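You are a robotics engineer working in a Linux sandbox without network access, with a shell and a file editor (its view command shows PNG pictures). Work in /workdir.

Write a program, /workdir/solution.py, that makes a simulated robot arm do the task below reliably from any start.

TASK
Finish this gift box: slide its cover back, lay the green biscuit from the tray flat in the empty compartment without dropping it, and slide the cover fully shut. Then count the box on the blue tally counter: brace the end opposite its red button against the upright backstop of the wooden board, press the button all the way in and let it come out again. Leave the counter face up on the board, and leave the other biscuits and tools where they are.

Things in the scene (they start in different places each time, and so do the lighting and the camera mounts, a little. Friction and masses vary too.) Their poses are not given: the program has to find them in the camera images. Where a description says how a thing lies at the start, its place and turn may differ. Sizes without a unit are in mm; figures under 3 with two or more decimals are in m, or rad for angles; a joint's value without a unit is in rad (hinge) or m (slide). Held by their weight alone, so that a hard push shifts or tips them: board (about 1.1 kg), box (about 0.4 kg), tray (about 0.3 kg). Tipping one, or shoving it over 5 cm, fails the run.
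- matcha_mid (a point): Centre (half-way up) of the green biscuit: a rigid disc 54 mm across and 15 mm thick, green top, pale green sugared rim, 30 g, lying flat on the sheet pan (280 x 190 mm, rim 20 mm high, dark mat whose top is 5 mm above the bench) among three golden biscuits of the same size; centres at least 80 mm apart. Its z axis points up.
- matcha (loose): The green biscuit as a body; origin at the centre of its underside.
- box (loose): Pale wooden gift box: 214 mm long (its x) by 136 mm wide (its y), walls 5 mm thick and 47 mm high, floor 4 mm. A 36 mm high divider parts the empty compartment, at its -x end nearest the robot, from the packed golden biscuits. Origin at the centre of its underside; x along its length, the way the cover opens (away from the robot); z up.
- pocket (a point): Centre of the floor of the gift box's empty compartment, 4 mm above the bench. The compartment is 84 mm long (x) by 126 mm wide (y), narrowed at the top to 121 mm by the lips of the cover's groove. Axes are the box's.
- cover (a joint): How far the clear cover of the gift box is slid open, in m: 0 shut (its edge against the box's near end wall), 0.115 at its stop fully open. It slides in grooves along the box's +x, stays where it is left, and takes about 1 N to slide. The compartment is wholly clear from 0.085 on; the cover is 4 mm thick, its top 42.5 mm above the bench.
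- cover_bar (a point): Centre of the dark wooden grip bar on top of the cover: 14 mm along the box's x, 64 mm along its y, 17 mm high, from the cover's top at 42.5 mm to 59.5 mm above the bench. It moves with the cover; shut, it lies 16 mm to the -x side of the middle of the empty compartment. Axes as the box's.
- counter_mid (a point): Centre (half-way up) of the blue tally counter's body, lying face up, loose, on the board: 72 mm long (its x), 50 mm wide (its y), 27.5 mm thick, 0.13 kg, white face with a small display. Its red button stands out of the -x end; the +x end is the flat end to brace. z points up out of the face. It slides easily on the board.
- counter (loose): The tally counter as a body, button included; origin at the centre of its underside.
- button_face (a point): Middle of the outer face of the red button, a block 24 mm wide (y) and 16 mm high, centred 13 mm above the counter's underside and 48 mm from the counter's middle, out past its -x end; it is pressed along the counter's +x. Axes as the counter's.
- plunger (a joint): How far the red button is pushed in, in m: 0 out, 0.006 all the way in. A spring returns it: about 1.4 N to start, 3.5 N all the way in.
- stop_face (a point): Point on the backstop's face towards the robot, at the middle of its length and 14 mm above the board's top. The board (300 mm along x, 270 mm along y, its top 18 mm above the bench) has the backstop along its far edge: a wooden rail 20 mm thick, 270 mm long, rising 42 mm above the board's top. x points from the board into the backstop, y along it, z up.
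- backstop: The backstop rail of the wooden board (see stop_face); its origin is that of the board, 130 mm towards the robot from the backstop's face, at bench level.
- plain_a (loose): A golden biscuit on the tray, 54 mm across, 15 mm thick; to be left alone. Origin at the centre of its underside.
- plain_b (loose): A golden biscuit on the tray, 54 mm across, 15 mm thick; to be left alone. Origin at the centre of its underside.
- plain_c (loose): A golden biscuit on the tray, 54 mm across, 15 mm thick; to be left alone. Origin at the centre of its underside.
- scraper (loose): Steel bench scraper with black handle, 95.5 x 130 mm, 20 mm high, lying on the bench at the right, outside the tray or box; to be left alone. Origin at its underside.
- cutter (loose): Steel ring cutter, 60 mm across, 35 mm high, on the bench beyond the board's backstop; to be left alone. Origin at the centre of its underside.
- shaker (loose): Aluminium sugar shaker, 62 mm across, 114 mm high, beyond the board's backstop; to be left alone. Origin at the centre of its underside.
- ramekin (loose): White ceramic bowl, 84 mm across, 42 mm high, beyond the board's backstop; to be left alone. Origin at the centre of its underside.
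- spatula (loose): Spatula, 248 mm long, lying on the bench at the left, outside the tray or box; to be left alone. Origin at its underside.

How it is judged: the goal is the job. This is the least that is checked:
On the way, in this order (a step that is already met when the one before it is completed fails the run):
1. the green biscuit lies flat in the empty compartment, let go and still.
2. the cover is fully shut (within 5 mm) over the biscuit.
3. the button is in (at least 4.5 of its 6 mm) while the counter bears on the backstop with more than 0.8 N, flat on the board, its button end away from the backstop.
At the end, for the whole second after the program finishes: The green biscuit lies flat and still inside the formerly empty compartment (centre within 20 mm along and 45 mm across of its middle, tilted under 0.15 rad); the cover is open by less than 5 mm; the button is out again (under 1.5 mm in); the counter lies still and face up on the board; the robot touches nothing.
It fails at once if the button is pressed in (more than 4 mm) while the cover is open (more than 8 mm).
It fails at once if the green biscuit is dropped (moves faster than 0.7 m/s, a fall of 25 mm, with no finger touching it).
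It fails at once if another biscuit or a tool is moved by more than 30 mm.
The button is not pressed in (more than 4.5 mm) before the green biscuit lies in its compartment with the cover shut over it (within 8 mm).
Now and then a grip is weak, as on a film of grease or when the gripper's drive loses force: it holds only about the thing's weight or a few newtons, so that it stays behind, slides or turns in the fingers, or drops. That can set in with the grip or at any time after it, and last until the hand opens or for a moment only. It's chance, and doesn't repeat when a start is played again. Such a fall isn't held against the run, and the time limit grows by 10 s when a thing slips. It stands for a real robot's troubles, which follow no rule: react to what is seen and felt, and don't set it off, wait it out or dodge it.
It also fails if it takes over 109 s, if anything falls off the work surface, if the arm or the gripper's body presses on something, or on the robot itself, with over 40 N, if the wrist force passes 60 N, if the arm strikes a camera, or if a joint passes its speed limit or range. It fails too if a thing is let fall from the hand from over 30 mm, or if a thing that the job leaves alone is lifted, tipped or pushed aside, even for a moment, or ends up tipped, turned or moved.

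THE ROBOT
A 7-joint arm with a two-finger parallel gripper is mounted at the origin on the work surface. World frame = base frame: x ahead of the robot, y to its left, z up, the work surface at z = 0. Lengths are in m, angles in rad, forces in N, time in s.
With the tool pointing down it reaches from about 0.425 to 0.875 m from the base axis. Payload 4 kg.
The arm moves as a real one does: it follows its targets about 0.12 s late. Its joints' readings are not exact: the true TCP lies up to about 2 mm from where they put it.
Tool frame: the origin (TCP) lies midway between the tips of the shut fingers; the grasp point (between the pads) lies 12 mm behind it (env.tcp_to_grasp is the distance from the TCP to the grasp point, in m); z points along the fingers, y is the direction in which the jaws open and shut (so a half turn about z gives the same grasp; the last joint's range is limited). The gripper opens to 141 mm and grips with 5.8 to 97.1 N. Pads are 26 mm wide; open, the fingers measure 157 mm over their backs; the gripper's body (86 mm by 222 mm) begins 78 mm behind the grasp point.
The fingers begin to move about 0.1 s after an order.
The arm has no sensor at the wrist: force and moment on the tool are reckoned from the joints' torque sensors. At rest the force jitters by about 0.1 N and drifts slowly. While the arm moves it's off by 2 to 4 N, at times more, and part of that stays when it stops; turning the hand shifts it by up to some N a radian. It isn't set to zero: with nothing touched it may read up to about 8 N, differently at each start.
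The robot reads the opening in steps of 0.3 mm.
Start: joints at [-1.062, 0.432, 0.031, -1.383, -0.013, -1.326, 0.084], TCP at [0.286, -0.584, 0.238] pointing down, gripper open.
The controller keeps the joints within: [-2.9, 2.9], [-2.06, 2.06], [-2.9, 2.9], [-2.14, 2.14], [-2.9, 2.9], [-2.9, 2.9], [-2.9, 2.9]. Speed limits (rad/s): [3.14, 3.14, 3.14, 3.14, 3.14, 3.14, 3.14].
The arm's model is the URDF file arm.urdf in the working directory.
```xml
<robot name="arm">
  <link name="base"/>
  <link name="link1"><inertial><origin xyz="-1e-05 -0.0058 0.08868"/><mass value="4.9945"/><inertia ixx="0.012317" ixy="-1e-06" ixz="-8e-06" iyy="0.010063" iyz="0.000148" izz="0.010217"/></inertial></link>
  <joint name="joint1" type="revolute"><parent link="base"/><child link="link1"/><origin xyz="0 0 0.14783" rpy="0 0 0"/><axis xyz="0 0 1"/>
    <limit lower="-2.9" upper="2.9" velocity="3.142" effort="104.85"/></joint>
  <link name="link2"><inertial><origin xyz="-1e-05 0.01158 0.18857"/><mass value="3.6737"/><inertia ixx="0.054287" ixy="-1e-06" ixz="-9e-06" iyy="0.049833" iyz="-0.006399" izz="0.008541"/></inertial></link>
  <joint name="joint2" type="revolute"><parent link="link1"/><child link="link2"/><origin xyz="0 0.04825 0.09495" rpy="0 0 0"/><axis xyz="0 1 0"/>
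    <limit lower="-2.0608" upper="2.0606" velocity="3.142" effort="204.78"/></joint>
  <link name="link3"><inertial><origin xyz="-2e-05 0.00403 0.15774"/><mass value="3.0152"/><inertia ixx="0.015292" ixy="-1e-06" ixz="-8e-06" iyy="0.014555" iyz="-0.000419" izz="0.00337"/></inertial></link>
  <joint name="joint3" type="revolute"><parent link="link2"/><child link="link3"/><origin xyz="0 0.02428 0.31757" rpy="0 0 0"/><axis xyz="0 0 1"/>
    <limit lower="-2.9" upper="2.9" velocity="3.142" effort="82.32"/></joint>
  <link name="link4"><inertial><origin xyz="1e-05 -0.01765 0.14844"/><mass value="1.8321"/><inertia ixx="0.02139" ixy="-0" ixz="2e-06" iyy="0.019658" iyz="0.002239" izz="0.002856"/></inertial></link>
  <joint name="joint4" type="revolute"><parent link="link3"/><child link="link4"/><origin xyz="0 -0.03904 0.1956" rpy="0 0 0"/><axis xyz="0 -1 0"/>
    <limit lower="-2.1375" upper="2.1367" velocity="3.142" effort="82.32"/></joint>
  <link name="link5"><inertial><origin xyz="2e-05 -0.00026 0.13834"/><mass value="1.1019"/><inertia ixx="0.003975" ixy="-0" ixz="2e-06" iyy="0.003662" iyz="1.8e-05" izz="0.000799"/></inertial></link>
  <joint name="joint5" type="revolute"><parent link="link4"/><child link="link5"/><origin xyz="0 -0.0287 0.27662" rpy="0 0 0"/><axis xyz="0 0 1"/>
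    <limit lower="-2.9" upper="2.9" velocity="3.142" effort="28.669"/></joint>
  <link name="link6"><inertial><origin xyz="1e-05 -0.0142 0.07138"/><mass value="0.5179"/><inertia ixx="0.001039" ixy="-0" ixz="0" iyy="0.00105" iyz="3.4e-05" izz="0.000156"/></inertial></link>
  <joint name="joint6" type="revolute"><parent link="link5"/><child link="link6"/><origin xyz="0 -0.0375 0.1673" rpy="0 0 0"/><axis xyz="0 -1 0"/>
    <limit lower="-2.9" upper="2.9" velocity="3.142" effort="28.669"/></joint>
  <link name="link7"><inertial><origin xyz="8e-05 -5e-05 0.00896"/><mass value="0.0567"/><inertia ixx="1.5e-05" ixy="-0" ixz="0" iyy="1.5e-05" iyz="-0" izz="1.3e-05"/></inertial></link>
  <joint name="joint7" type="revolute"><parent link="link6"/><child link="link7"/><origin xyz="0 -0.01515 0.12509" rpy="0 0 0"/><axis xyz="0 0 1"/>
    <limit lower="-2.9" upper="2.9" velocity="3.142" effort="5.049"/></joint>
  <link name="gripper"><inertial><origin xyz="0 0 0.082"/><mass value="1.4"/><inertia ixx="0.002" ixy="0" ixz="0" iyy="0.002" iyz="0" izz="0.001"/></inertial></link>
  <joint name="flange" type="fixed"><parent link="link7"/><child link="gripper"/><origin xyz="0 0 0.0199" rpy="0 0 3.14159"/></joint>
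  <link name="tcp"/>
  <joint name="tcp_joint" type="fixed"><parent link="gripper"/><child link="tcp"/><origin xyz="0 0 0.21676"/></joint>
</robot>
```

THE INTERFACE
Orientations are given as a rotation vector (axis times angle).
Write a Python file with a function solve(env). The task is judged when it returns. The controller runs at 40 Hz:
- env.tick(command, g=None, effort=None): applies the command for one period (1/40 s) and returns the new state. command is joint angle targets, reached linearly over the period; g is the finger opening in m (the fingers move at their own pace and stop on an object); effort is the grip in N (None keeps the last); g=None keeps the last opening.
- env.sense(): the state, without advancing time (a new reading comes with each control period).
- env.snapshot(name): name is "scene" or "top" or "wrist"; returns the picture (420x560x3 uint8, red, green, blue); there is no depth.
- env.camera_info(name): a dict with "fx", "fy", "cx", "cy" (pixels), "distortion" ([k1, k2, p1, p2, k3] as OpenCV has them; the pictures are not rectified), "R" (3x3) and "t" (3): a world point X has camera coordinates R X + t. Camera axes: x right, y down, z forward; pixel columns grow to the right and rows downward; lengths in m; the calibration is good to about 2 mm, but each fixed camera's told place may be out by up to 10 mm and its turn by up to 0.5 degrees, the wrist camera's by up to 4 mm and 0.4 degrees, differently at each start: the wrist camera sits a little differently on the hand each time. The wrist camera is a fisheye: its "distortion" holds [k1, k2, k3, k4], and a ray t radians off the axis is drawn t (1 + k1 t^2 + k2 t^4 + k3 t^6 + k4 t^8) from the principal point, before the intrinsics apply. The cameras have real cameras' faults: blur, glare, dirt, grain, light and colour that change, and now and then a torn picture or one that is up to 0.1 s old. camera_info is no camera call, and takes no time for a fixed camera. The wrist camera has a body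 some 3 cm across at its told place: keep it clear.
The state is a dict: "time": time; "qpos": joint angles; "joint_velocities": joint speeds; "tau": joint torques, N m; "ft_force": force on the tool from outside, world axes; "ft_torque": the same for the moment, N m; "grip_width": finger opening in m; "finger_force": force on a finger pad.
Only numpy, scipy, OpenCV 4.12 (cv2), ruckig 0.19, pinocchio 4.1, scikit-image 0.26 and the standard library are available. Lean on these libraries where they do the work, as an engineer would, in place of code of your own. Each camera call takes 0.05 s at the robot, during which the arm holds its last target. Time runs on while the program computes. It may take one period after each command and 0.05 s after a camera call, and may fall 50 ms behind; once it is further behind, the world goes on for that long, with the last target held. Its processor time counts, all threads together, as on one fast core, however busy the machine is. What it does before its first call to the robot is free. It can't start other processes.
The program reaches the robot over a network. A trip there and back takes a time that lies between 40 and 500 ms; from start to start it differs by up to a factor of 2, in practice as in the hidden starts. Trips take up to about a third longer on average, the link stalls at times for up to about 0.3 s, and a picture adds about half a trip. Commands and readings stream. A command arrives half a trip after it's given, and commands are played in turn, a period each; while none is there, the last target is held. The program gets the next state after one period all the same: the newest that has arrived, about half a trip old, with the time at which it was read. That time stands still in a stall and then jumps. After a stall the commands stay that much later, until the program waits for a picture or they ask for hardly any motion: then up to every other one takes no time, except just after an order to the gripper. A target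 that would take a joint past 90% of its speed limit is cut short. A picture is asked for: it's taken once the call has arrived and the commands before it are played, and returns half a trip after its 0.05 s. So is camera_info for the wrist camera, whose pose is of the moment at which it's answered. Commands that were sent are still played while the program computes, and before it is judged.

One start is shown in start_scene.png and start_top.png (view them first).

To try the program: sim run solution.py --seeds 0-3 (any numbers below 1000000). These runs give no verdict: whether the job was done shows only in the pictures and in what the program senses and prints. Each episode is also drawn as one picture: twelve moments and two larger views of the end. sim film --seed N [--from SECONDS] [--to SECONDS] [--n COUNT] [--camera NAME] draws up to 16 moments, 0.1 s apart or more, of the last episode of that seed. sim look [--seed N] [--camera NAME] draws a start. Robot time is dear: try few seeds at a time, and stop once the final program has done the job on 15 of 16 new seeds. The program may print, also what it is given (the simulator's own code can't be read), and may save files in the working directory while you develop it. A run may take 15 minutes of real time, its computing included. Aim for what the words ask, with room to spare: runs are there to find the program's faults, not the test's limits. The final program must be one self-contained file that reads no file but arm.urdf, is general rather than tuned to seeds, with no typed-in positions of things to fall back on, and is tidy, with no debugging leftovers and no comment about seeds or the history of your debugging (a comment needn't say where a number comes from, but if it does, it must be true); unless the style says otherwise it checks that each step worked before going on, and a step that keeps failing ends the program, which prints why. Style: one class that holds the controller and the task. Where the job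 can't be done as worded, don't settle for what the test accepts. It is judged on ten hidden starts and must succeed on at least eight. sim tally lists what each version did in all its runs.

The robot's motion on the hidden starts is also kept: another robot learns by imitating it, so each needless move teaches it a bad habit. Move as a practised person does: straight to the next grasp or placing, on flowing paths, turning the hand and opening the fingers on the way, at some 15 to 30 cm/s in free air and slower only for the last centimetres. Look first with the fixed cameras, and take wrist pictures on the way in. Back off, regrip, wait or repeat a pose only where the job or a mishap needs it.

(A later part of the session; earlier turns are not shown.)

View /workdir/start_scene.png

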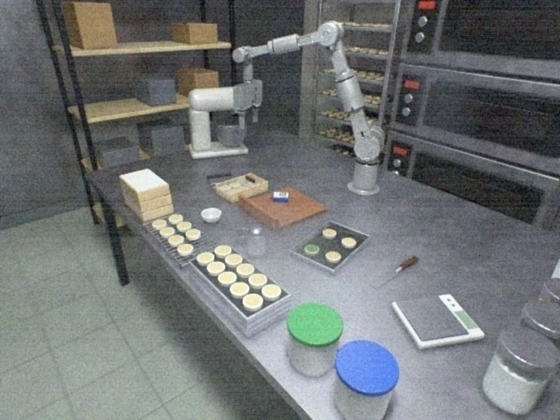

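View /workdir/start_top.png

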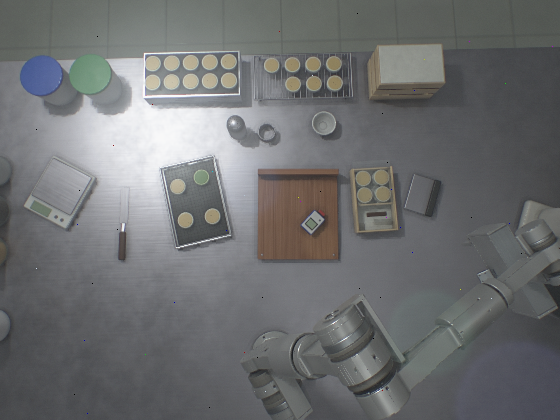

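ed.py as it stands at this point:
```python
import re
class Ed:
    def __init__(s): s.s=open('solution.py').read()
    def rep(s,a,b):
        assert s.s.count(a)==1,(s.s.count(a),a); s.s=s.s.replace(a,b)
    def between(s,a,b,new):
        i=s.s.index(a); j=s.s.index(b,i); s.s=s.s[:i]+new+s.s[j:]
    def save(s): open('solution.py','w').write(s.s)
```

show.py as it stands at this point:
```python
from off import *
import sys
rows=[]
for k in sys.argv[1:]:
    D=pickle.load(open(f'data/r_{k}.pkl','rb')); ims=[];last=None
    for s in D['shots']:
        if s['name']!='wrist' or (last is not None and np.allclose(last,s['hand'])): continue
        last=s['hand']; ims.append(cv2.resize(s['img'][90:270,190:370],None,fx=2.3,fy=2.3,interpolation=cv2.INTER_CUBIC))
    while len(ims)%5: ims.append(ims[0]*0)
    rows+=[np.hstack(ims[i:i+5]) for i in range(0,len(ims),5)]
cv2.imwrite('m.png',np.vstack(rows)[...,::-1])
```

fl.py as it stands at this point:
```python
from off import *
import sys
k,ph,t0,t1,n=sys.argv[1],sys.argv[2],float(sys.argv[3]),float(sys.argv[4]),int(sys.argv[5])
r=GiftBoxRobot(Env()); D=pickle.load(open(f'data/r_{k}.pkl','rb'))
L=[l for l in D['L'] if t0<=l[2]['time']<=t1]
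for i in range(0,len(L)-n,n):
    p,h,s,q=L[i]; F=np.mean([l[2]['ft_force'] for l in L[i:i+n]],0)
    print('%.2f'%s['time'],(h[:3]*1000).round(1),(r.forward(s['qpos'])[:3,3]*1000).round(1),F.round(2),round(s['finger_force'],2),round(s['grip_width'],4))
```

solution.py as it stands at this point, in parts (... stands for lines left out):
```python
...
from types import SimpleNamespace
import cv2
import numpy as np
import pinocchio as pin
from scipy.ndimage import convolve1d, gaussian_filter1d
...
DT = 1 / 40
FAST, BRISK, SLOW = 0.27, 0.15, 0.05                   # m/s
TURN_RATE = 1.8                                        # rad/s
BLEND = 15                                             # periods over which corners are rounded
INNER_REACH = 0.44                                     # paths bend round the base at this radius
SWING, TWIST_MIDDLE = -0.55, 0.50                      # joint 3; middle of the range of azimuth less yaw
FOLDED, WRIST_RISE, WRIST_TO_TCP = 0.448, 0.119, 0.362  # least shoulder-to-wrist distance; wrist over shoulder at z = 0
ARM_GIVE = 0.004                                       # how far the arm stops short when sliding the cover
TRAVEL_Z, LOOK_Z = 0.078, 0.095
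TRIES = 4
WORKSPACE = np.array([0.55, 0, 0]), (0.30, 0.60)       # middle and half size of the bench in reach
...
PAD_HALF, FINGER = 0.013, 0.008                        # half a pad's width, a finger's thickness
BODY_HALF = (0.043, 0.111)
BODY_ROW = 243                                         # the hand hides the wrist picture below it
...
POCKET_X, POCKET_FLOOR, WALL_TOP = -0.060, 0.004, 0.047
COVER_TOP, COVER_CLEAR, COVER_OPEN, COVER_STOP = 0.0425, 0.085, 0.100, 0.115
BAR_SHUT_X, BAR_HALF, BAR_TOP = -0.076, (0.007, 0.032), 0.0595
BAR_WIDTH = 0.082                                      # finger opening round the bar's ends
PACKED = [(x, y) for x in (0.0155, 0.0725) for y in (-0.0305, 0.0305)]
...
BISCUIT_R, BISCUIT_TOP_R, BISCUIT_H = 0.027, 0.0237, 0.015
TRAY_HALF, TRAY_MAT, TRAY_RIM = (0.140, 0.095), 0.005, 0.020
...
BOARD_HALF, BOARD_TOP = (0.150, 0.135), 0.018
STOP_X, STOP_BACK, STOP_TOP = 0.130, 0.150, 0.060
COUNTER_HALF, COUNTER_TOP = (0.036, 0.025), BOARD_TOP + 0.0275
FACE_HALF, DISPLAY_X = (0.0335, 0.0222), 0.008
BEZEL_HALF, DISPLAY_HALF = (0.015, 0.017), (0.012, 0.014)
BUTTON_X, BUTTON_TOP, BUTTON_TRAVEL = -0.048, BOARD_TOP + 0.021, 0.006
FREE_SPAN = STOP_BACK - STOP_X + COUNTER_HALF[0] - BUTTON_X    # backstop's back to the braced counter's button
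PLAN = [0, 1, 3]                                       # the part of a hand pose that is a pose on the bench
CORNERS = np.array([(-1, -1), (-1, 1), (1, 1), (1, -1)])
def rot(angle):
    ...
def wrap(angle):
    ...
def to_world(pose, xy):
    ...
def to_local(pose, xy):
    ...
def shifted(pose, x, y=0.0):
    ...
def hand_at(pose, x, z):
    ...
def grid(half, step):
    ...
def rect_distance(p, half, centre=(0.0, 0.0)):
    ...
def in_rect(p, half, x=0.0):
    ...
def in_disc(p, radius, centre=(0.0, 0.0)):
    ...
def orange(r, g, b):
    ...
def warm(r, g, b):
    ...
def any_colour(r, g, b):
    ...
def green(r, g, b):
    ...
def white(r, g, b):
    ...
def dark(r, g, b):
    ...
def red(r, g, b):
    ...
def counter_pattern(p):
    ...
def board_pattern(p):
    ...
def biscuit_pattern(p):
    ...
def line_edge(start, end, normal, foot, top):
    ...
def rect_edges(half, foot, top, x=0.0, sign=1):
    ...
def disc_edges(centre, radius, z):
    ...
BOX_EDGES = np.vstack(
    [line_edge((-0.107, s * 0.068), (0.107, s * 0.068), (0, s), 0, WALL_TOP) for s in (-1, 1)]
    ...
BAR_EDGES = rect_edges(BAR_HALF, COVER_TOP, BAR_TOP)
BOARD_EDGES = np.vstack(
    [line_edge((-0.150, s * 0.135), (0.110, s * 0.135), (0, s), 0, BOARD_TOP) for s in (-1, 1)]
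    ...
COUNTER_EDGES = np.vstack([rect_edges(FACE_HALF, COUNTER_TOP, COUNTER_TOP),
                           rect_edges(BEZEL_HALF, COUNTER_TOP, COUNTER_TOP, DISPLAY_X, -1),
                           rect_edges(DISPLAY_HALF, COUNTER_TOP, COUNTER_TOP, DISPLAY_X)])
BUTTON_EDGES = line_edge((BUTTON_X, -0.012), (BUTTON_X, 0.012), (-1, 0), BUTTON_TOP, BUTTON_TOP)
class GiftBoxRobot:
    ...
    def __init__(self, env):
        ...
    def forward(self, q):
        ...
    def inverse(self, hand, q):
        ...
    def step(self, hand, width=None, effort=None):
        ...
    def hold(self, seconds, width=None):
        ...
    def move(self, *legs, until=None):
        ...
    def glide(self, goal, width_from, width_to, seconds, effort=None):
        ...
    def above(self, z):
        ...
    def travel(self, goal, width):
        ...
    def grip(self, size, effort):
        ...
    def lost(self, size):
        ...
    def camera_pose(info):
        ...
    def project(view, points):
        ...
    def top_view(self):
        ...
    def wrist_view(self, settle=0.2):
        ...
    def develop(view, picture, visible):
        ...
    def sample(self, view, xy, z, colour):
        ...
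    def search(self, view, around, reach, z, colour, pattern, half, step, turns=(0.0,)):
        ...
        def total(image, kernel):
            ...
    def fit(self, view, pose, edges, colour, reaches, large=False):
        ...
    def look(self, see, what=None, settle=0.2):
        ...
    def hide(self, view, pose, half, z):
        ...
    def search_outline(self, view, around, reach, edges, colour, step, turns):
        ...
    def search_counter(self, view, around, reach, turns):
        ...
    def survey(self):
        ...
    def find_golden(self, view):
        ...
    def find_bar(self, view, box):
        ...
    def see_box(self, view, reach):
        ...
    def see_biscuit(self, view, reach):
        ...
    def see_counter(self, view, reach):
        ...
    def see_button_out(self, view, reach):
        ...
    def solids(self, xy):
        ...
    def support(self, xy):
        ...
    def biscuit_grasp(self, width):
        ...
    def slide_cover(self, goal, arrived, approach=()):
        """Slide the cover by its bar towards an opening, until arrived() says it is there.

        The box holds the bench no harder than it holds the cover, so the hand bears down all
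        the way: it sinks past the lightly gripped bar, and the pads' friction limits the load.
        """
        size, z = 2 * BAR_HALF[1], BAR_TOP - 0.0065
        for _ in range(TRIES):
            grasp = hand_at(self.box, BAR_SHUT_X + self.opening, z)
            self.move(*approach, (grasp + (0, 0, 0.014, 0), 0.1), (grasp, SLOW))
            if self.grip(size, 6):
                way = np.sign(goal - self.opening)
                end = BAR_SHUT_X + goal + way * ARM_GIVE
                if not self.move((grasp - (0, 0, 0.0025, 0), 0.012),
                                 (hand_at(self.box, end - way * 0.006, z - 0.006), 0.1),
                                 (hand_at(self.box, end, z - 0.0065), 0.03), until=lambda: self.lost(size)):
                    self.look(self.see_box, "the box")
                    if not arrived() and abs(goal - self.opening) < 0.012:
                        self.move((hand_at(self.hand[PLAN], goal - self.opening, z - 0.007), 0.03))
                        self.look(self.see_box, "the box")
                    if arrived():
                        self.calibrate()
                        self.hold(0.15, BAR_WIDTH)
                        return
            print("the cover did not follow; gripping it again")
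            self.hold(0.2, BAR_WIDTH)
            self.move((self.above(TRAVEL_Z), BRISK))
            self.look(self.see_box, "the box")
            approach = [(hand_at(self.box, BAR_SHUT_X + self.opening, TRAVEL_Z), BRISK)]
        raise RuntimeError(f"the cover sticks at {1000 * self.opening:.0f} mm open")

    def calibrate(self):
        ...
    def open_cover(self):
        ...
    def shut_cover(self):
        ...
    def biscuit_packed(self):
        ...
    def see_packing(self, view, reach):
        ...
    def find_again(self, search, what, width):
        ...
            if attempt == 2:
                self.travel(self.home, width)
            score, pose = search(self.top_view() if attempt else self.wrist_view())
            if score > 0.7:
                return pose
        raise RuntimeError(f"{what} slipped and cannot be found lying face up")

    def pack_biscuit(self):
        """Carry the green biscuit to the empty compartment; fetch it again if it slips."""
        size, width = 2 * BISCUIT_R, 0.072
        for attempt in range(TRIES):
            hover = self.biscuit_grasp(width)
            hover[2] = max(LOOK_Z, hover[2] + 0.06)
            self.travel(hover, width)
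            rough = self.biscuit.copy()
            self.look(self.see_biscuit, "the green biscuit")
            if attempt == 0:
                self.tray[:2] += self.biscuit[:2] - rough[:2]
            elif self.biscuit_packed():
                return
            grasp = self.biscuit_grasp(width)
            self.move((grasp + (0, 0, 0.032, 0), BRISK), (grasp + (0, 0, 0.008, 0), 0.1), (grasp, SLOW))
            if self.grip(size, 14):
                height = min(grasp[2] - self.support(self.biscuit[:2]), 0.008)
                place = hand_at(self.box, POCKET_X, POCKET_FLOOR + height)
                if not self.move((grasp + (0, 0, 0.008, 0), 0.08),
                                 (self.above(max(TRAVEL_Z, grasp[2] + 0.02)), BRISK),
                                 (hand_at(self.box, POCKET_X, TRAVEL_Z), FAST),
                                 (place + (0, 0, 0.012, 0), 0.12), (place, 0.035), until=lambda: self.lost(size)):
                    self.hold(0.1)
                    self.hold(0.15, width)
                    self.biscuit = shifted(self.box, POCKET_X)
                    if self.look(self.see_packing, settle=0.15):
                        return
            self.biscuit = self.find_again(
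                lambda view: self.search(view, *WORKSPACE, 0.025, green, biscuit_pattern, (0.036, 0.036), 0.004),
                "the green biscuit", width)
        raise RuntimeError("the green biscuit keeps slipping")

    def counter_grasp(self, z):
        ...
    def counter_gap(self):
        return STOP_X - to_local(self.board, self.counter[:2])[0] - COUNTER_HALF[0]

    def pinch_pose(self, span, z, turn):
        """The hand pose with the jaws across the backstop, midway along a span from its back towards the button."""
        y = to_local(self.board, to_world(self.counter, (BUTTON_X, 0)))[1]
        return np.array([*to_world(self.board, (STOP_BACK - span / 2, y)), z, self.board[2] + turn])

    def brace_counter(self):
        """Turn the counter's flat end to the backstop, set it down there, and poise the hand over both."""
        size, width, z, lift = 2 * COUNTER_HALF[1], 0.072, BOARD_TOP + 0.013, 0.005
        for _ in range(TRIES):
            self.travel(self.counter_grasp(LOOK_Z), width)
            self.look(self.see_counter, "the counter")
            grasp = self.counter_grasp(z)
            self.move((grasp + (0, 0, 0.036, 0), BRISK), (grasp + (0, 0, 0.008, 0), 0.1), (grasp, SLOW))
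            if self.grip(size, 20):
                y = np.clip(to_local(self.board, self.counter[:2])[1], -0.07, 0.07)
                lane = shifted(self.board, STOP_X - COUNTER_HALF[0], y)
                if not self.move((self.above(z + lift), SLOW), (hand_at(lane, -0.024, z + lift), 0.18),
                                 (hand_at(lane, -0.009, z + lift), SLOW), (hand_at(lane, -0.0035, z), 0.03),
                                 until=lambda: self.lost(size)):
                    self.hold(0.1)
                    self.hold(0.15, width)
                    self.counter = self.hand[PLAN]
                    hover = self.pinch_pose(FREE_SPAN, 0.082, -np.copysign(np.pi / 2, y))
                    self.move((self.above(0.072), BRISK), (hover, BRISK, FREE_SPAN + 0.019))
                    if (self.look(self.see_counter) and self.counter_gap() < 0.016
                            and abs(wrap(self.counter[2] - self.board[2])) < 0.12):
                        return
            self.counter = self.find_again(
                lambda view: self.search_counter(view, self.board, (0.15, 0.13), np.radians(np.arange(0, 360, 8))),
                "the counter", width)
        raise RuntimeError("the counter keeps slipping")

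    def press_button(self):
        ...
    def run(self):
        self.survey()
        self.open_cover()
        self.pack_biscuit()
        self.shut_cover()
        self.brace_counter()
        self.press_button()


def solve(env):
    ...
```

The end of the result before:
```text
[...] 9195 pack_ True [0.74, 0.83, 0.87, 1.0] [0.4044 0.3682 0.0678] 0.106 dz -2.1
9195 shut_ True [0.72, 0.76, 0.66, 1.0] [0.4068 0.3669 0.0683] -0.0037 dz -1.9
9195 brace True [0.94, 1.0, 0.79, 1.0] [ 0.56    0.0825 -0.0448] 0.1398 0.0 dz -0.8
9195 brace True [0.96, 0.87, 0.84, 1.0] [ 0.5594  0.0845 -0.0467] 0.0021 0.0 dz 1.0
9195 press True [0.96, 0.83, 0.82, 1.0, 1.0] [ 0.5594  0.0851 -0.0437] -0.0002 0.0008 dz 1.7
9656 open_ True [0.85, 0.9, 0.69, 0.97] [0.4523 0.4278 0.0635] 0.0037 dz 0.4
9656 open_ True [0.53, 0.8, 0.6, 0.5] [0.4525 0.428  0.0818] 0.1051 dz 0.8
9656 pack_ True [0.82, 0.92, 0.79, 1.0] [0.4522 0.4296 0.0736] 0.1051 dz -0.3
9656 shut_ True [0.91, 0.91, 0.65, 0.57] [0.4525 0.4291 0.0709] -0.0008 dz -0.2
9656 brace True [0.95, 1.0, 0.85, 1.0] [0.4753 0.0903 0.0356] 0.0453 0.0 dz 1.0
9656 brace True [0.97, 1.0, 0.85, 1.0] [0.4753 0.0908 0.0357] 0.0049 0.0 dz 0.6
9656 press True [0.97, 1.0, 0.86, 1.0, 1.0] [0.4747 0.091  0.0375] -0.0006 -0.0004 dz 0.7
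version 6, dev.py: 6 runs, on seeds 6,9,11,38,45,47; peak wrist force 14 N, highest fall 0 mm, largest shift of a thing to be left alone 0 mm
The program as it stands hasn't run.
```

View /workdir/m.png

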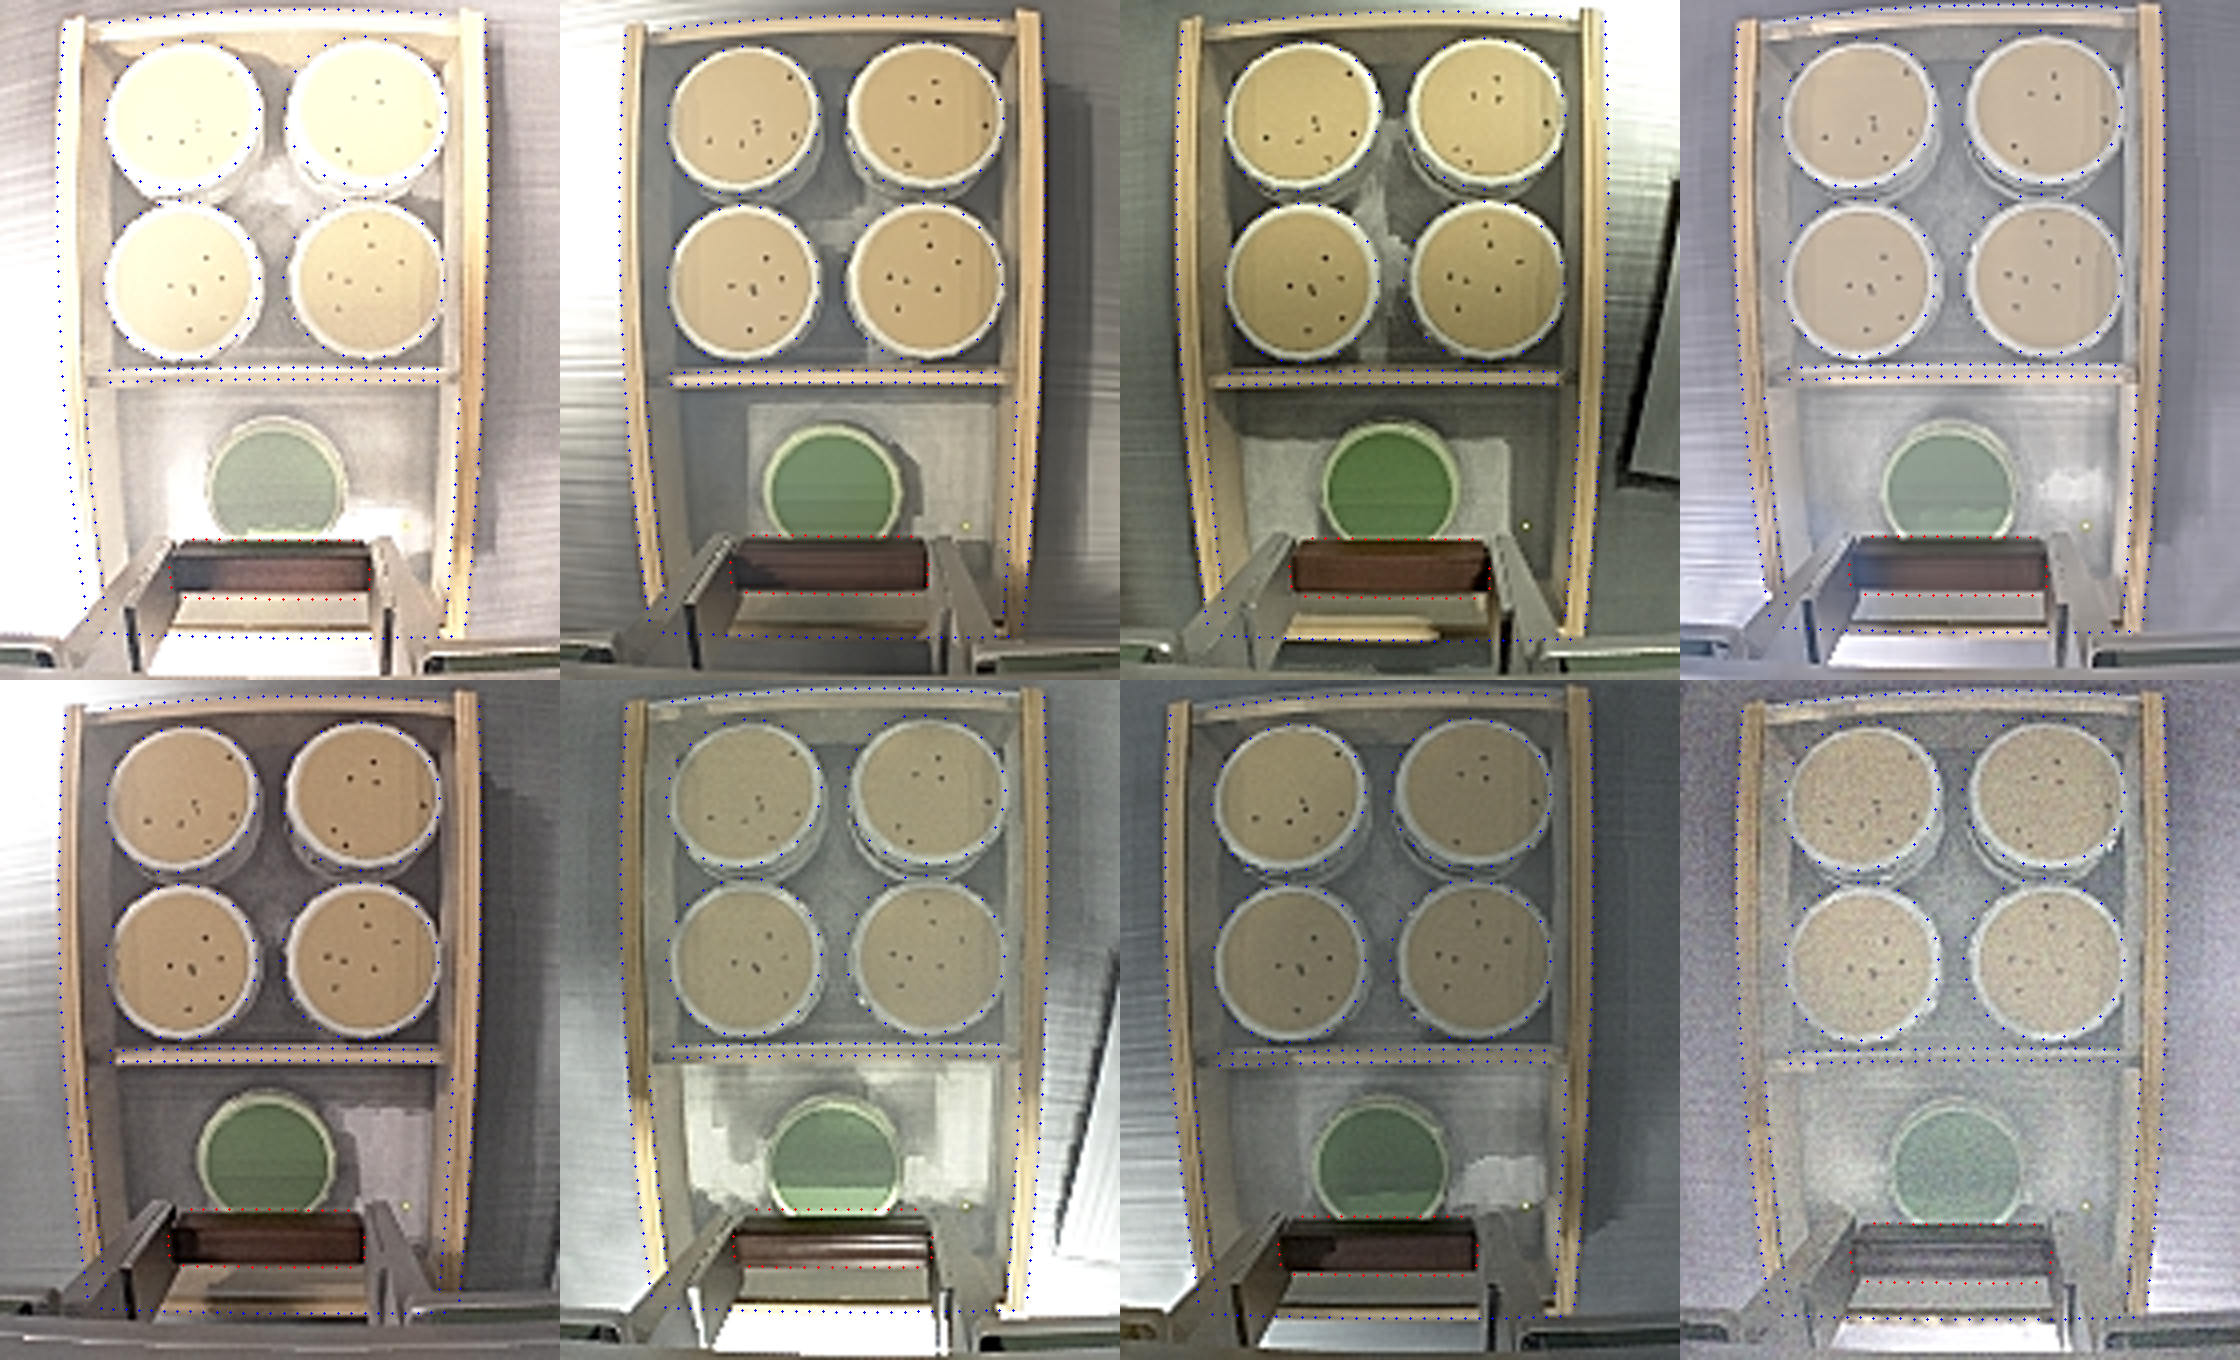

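```bash
cd /workdir; python - <<'E'
from ed import Ed
e=Ed()
e.between("                if not self.move((grasp - (0, 0, 0.0025","        raise RuntimeError(f\"the cover sticks",'''                slipped = self.move((grasp - (0, 0, 0.0025, 0), 0.012),
                                    (hand_at(self.box, end - way * 0.006, z - 0.006), 0.1),
                                    (hand_at(self.box, end, z - 0.0065), 0.03), until=lambda: self.lost(size))
                seen = not slipped and self.look(self.see_box)
                if seen and not arrived() and abs(goal - self.opening) < 0.012:
                    self.move((hand_at(self.hand[PLAN], goal - self.opening, z - 0.007), 0.03))
                    seen = self.look(self.see_box)
                if seen and arrived():
                    self.calibrate()
                    self.hold(0.15, BAR_WIDTH)
                    return
            print("the cover may not have followed; looking from above")
            self.hold(0.2, BAR_WIDTH)
            self.move((self.above(TRAVEL_Z), BRISK))
            self.look(self.see_box, "the box")
            if arrived():
                return
            approach = [(hand_at(self.box, BAR_SHUT_X + self.opening, TRAVEL_Z), BRISK)]
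''')
e.save()
E
cat > inject.py <<'E'

_st=Dev.step
def _step(s,hand,width=None,effort=None):
    d=s.__dict__
    if 'mode' not in d and s.box is not None: s.mode=MODES[int(abs(s.top_camera['t'][0])*1e6%1e4)]; s.n=0; s.m=0
    if 'mode' in d:
        w=s.state['grip_width']; f=s.state['finger_force']
        if s.phase=='pack_biscuit' and f>8 and hand[2]>.07 and s.n==0:
            y={'board':s.board[1],'rim':s.tray[1]-np.sign(s.tray[1])*.06,'box':s.box[1]-np.sign(s.box[1])*.085}[s.mode]
            if abs(hand[1]-y)<.008: s.n=1; width=.06; print('  inject',s.mode,hand.round(3))
        elif 0<s.n<6:
            s.n+=1
            if s.n==6: width=0.
        if s.phase=='brace_counter' and f>10 and hand[2]>.0358 and s.m==0 and s.mode!='rim': s.m=1; width=.075; print('  inject counter')
        elif 0<s.m<18:
            s.m+=1
            if s.m==18: width=0.
    _st(s,hand,width,effort)
Dev.step=_step
MODES={6800:'board',1569:'box',2543:'rim'}
E
cat solution.py wrap.py inject.py > dev.py; sim run dev.py --seeds 1,38,45 | cut -c1-200 | grep -v -e calib -e glide
```

```text
seed 1: ran (43.38 s, 1.05 s of it while the program computed)
  peaks (forces smoothed over 0.04 s; joint_speed as a share of its limit): {'wrist_N': 15.4, 'joint_speed': 0.58}
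  printed:
    0.1 survey
    0.3 open_cover
      2.9 see_box True [0.94, 0.85, 0.89, 0.85, 0.8] (array([ 0.4082, -0.3204, -0.0422]), 0.0177)
      grip True 0.063984 6.001772582530975
      6.3 see_box True [0.66, 0.82, 0.7, 0.57] (array([ 0.4088, -0.317 , -0.0444]), 0.1001)
    6.6 pack_biscuit
      10.5 see_biscuit True [0.96, 0.96, 0.96] (array([0.4474, 0.4204, 0.    ]), array([0.0058, 0.7413]))
      grip True 0.053663999999999996 15.422328114509583
      17.3 see_box True [0.8, 0.85, 0.9, 1.0] (array([ 0.4085, -0.3219, -0.0475]), 0.1005)
      17.3 see_biscuit True [0.89, 0.89, 1.0] (array([ 0.3486, -0.3175, -0.0444]), array([-0.06  ,  0.0016]))
    17.3 shut_cover
      grip True 0.063984 6.050395667552948
      21.8 see_box True [0.84, 0.8, 0.7, 0.74] (array([ 0.4092, -0.3236, -0.0451]), -0.0016)
    22.0 brace_counter
      25.1 see_counter True [0.94, 1.0, 0.87, 1.0] (array([ 0.6341,  0.1317, -0.8343]), array([0.5816, 0.0946, 0.0701]), 0.039, array([0.0126, 0.0023]))
      grip True 0.049794 19.9934720993042
      inject counter
      30.5 see_counter True [0.95, 0.93, 0.89, 1.0] (array([ 0.6593,  0.1396, -0.2382]), array([0.5821, 0.095 , 0.0694]), 0.0138, array([-0.0061, -0.0173]))
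    the counter slipped; looking for it
      33.4 see_counter True [0.9, 0.8, 1.0, 0.87, 1.0] (array([ 0.6569,  0.1396, -0.2301]), array([0.5791, 0.0957, 0.077 ]), 0.013, array([-0.0025,  0.0005]))
      grip True 0.049794 12.529640793800354
      38.4 see_counter True [0.95, 0.98, 0.84, 1.0] (array([0.6697, 0.1418, 0.0789]), array([0.5821, 0.0948, 0.0699]), 0.0033, array([-0.0013, -0.0041]))
    38.4 press_button
      41.9 see_counter True [0.95, 0.99, 0.86, 1.0] (array([0.6726, 0.1421, 0.0839]), array([0.5815, 0.0953, 0.0723]), -0.0003, array([-0.0005, -0.0027]))
    DONE
    key 6800
seed 38: ran (50.44 s, 0.98 s of it while the program computed)
  peaks (forces smoothed over 0.04 s; joint_speed as a share of its limit): {'wrist_N': 17.97, 'joint_speed': 0.65}
  printed:
    0.1 survey
    0.4 open_cover
      2.9 see_box True [0.91, 0.9, 0.93, 0.76, 0.71] (array([ 0.4691, -0.3512, -0.0261]), 0.0018)
      grip True 0.064242 0.9587190672755241
      6.7 see_box True [0.67, 0.84, 0.58, 0.8] (array([ 0.4695, -0.3485, -0.0181]), 0.1025)
    6.9 pack_biscuit
      10.8 see_biscuit True [0.97, 0.97, 0.96] (array([0.5602, 0.3485, 0.    ]), array([0.0781, 0.6978]))
      grip True 0.053663999999999996 14.046068787574768
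      inject box [ 0.429 -0.255  0.078  0.109]
    the green biscuit slipped; looking for it
      19.5 see_biscuit True [0.77, 0.74, 0.74, 0.75] (array([ 0.4254, -0.237 ,  0.    ]), array([-0.0461,  0.1099]))
      grip True 0.053663999999999996 14.010881781578064
      24.5 see_box True [0.87, 0.87, 0.67, 1.0] (array([ 0.4693, -0.3504, -0.0158]), 0.1037)
      24.5 see_biscuit True [0.79, 0.79, 0.35] (array([ 0.4149, -0.3462, -0.0181]), array([-0.0545,  0.0033]))
    24.5 shut_cover
      grip True 0.063984 6.2062811851501465
      29.1 see_box True [0.91, 0.93, 0.7, 0.86] (array([ 0.4693, -0.352 , -0.0195]), -0.0013)
    29.3 brace_counter
      31.8 see_counter True [0.95, 1.0, 0.89, 1.0] (array([ 0.5353, -0.0442, -1.2237]), array([ 0.4562, -0.0701,  0.0031]), 0.0149, array([ 0.    , -0.0081]))
      grip True 0.049794 19.988219439983368
      inject counter
      37.3 see_counter True [0.96, 0.95, 0.88, 1.0] (array([ 0.5472, -0.0455, -0.3655]), array([ 0.4593, -0.0718, -0.0053]), 0.0062, array([ 0.0014, -0.007 ]))
    the counter slipped; looking for it
      40.3 see_counter True [0.84, 0.81, 1.0, 0.87, 1.0] (array([ 0.5448, -0.0451, -0.3671]), array([ 4.567e-01, -7.070e-02, -4.000e-04]), 0.0059, array([-0.0021, -0.0018]))
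      grip True 0.049794 12.400356531143188
      45.4 see_counter True [0.96, 0.97, 0.88, 1.0] (array([ 0.5501, -0.0429, -0.0009]), array([ 0.4596, -0.0711, -0.0016]), 0.0035, array([-0.0022, -0.0045]))
    45.4 press_button
      49.0 see_counter True [0.97, 0.96, 0.83, 1.0] (array([ 0.5533, -0.0418,  0.0035]), array([ 0.4589, -0.0702,  0.0014]), -0.0004, array([-0.0012, -0.0026]))
    DONE
    key 1569
seed 45: ran (41.92 s, 0.8 s of it while the program computed)
  peaks (forces smoothed over 0.04 s; joint_speed as a share of its limit): {'wrist_N': 13.26, 'joint_speed': 0.58}
  printed:
    0.1 survey
    0.3 open_cover
      3.2 see_box True [0.94, 0.84, 0.89, 0.86, 0.81] (array([ 0.4147, -0.2338, -0.0369]), 0.0151)
      grip True 0.063984 6.157675534486771
      6.8 see_box True [0.64, 0.8, 0.73, 0.75] (array([ 0.4151, -0.2343, -0.0235]), 0.0994)
    7.0 pack_biscuit
      10.7 see_biscuit True [0.94, 0.94, 0.71] (array([0.5668, 0.428 , 0.    ]), array([0.1362, 0.6654]))
      grip True 0.05443799999999999 0.271392110735178
      inject rim [ 0.557  0.396  0.078 -0.522]
    the green biscuit slipped; looking for it
      17.1 see_biscuit True [0.95, 0.95, 0.95, 0.67] (array([0.5469, 0.4029, 0.    ]), array([0.1168, 0.6399]))
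      grip True 0.053663999999999996 14.011469632387161
      23.8 see_box True [0.8, 0.86, 0.9, 1.0] (array([ 0.4152, -0.2362, -0.0258]), 0.1005)
      23.8 see_biscuit True [0.91, 0.91, 1.0] (array([ 0.354 , -0.232 , -0.0235]), array([-0.0612,  0.0026]))
    23.8 shut_cover
      grip True 0.063984 6.0258107632398605
      28.3 see_box True [0.86, 0.8, 0.7, 0.57] (array([ 0.4169, -0.2374, -0.0217]), -0.0036)
    28.5 brace_counter
      31.2 see_counter True [0.88, 1.0, 0.81, 1.0] (array([ 0.5039,  0.1399, -1.1279]), array([0.5675, 0.0762, 0.0407]), 0.155, array([-0.016,  0.001]))
      grip True 0.049794 19.996579885482788
      36.9 see_counter True [0.88, 0.97, 0.79, 1.0] (array([0.6572, 0.1483, 0.0331]), array([0.567 , 0.0783, 0.0353]), 0.0014, array([-0.0022, -0.0054]))
    36.9 press_button
      40.5 see_counter True [0.88, 0.98, 0.78, 1.0] (array([0.6579, 0.1483, 0.0419]), array([0.5663, 0.0784, 0.0422]), -0.0005, array([ 0.0001, -0.004 ]))
    DONE
    key 2543
seed 1 drawn, picture: /workdir/pics/film_23_1.png
seed 38 drawn, picture: /workdir/pics/film_23_38.png
seed 45 drawn, picture: /workdir/pics/film_23_45.png
3 run
```

```bash
cd /workdir; python show.py 1569 6800; sim tally | tail -2; python fl.py 1569 x 14 16.5 4
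```

View /workdir/m.png

View /workdir/pics/film_23_45.png

```text
version 7, dev.py: 3 runs, on seeds 1,38,45; peak wrist force 18 N, highest fall 35 mm, largest shift of a thing to be left alone 0 mm
The program as it stands hasn't run.
14.01 [510.4 119.   78. ] [528.2 197.   79.9] [ 4.44  2.07 -0.03] 14.0 0.0537
14.10 [504.8  92.7  78. ] [523.1 172.8  79.9] [ 4.13  2.36 -0.98] 14.0 0.0537
14.19 [499.1  66.5  78. ] [518.  148.7  80. ] [4.57 2.21 0.63] 14.0 0.0537
14.29 [493.4  40.3  78. ] [512.4 122.4  80. ] [4.54 2.37 0.04] 14.0 0.0537
14.40 [487.7  14.   78. ] [506.3  93.9  80. ] [ 4.97  1.8  -0.35] 14.0 0.0537
14.50 [482.  -12.2  78. ] [500.7  67.6  80. ] [ 4.29  2.05 -0.47] 14.0 0.0537
14.61 [476.3 -38.4  78. ] [494.6  39.1  80. ] [ 4.31  2.08 -0.07] 14.0 0.0537
14.70 [470.6 -64.7  78. ] [489.4  15.   80. ] [5.13 2.13 0.  ] 14.0 0.0537
14.81 [464.9 -90.9  78. ] [483.3 -13.5  80. ] [ 4.77  1.68 -0.03] 14.0 0.0537
14.90 [ 459.3 -117.1   78. ] [478.1 -37.6  80. ] [4.54 1.89 0.21] 14.0 0.0537
15.01 [ 453.6 -143.4   78. ] [472.  -66.1  80. ] [ 4.81  2.7  -0.8 ] 14.0 0.0537
15.10 [ 447.9 -169.6   78. ] [466.8 -90.2  80. ] [ 4.86  2.79 -0.15] 14.0 0.0537
15.20 [ 442.2 -195.9   78. ] [ 460.9 -116.5   80. ] [ 5.39  2.53 -0.36] 14.0 0.0537
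15.31 [ 436.5 -222.1   78. ] [ 452.9 -145.    80.3] [ 4.17  2.29 -0.09] 14.0 0.0537
15.41 [ 430.8 -248.3   78. ] [ 446.1 -170.8   80.7] [4.65 2.2  0.02] 14.0 0.0537
15.51 [ 425.1 -274.6   78. ] [ 440.5 -197.    80.9] [4.94 2.1  0.02] 14.0 0.0537
15.59 [ 419.4 -300.8   78. ] [ 435.8 -218.7   81. ] [ 4.23  2.1  -0.58] 14.0 0.0537
15.71 [ 414.1 -325.6   77.4] [ 429.2 -249.2   81.1] [4.44 1.78 0.06] 0.0 0.0542
15.78 [ 410.5 -341.8   72.9] [ 425.1 -268.8   81.2] [3.96 1.7  0.42] 0.0 0.0586
15.91 [ 409.5 -346.5   63.3] [ 418.1 -301.4   81.2] [4.41 1.57 0.79] 0.0 0.0521
16.01 [ 409.5 -346.7   52.8] [ 412.7 -327.4   80. ] [ 4.09 -0.83  1.21] 0.0 0.039
16.10 [ 409.5 -346.7   47.7] [ 407.1 -343.7   76. ] [3.53 0.19 1.87] 0.0 0.0258
16.20 [ 409.5 -346.7   47.3] [ 407. -348.   66.] [3.53 0.27 1.04] 0.0 0.0119
16.31 [ 409.5 -346.7   47.3] [ 409.6 -349.5   56. ] [ 4.09  1.05 -0.01] 0.0 0.0015
16.41 [ 409.5 -346.7   48.1] [ 409.6 -348.4   50.3] [4.26 1.01 1.78] 0.0 0.0005
```

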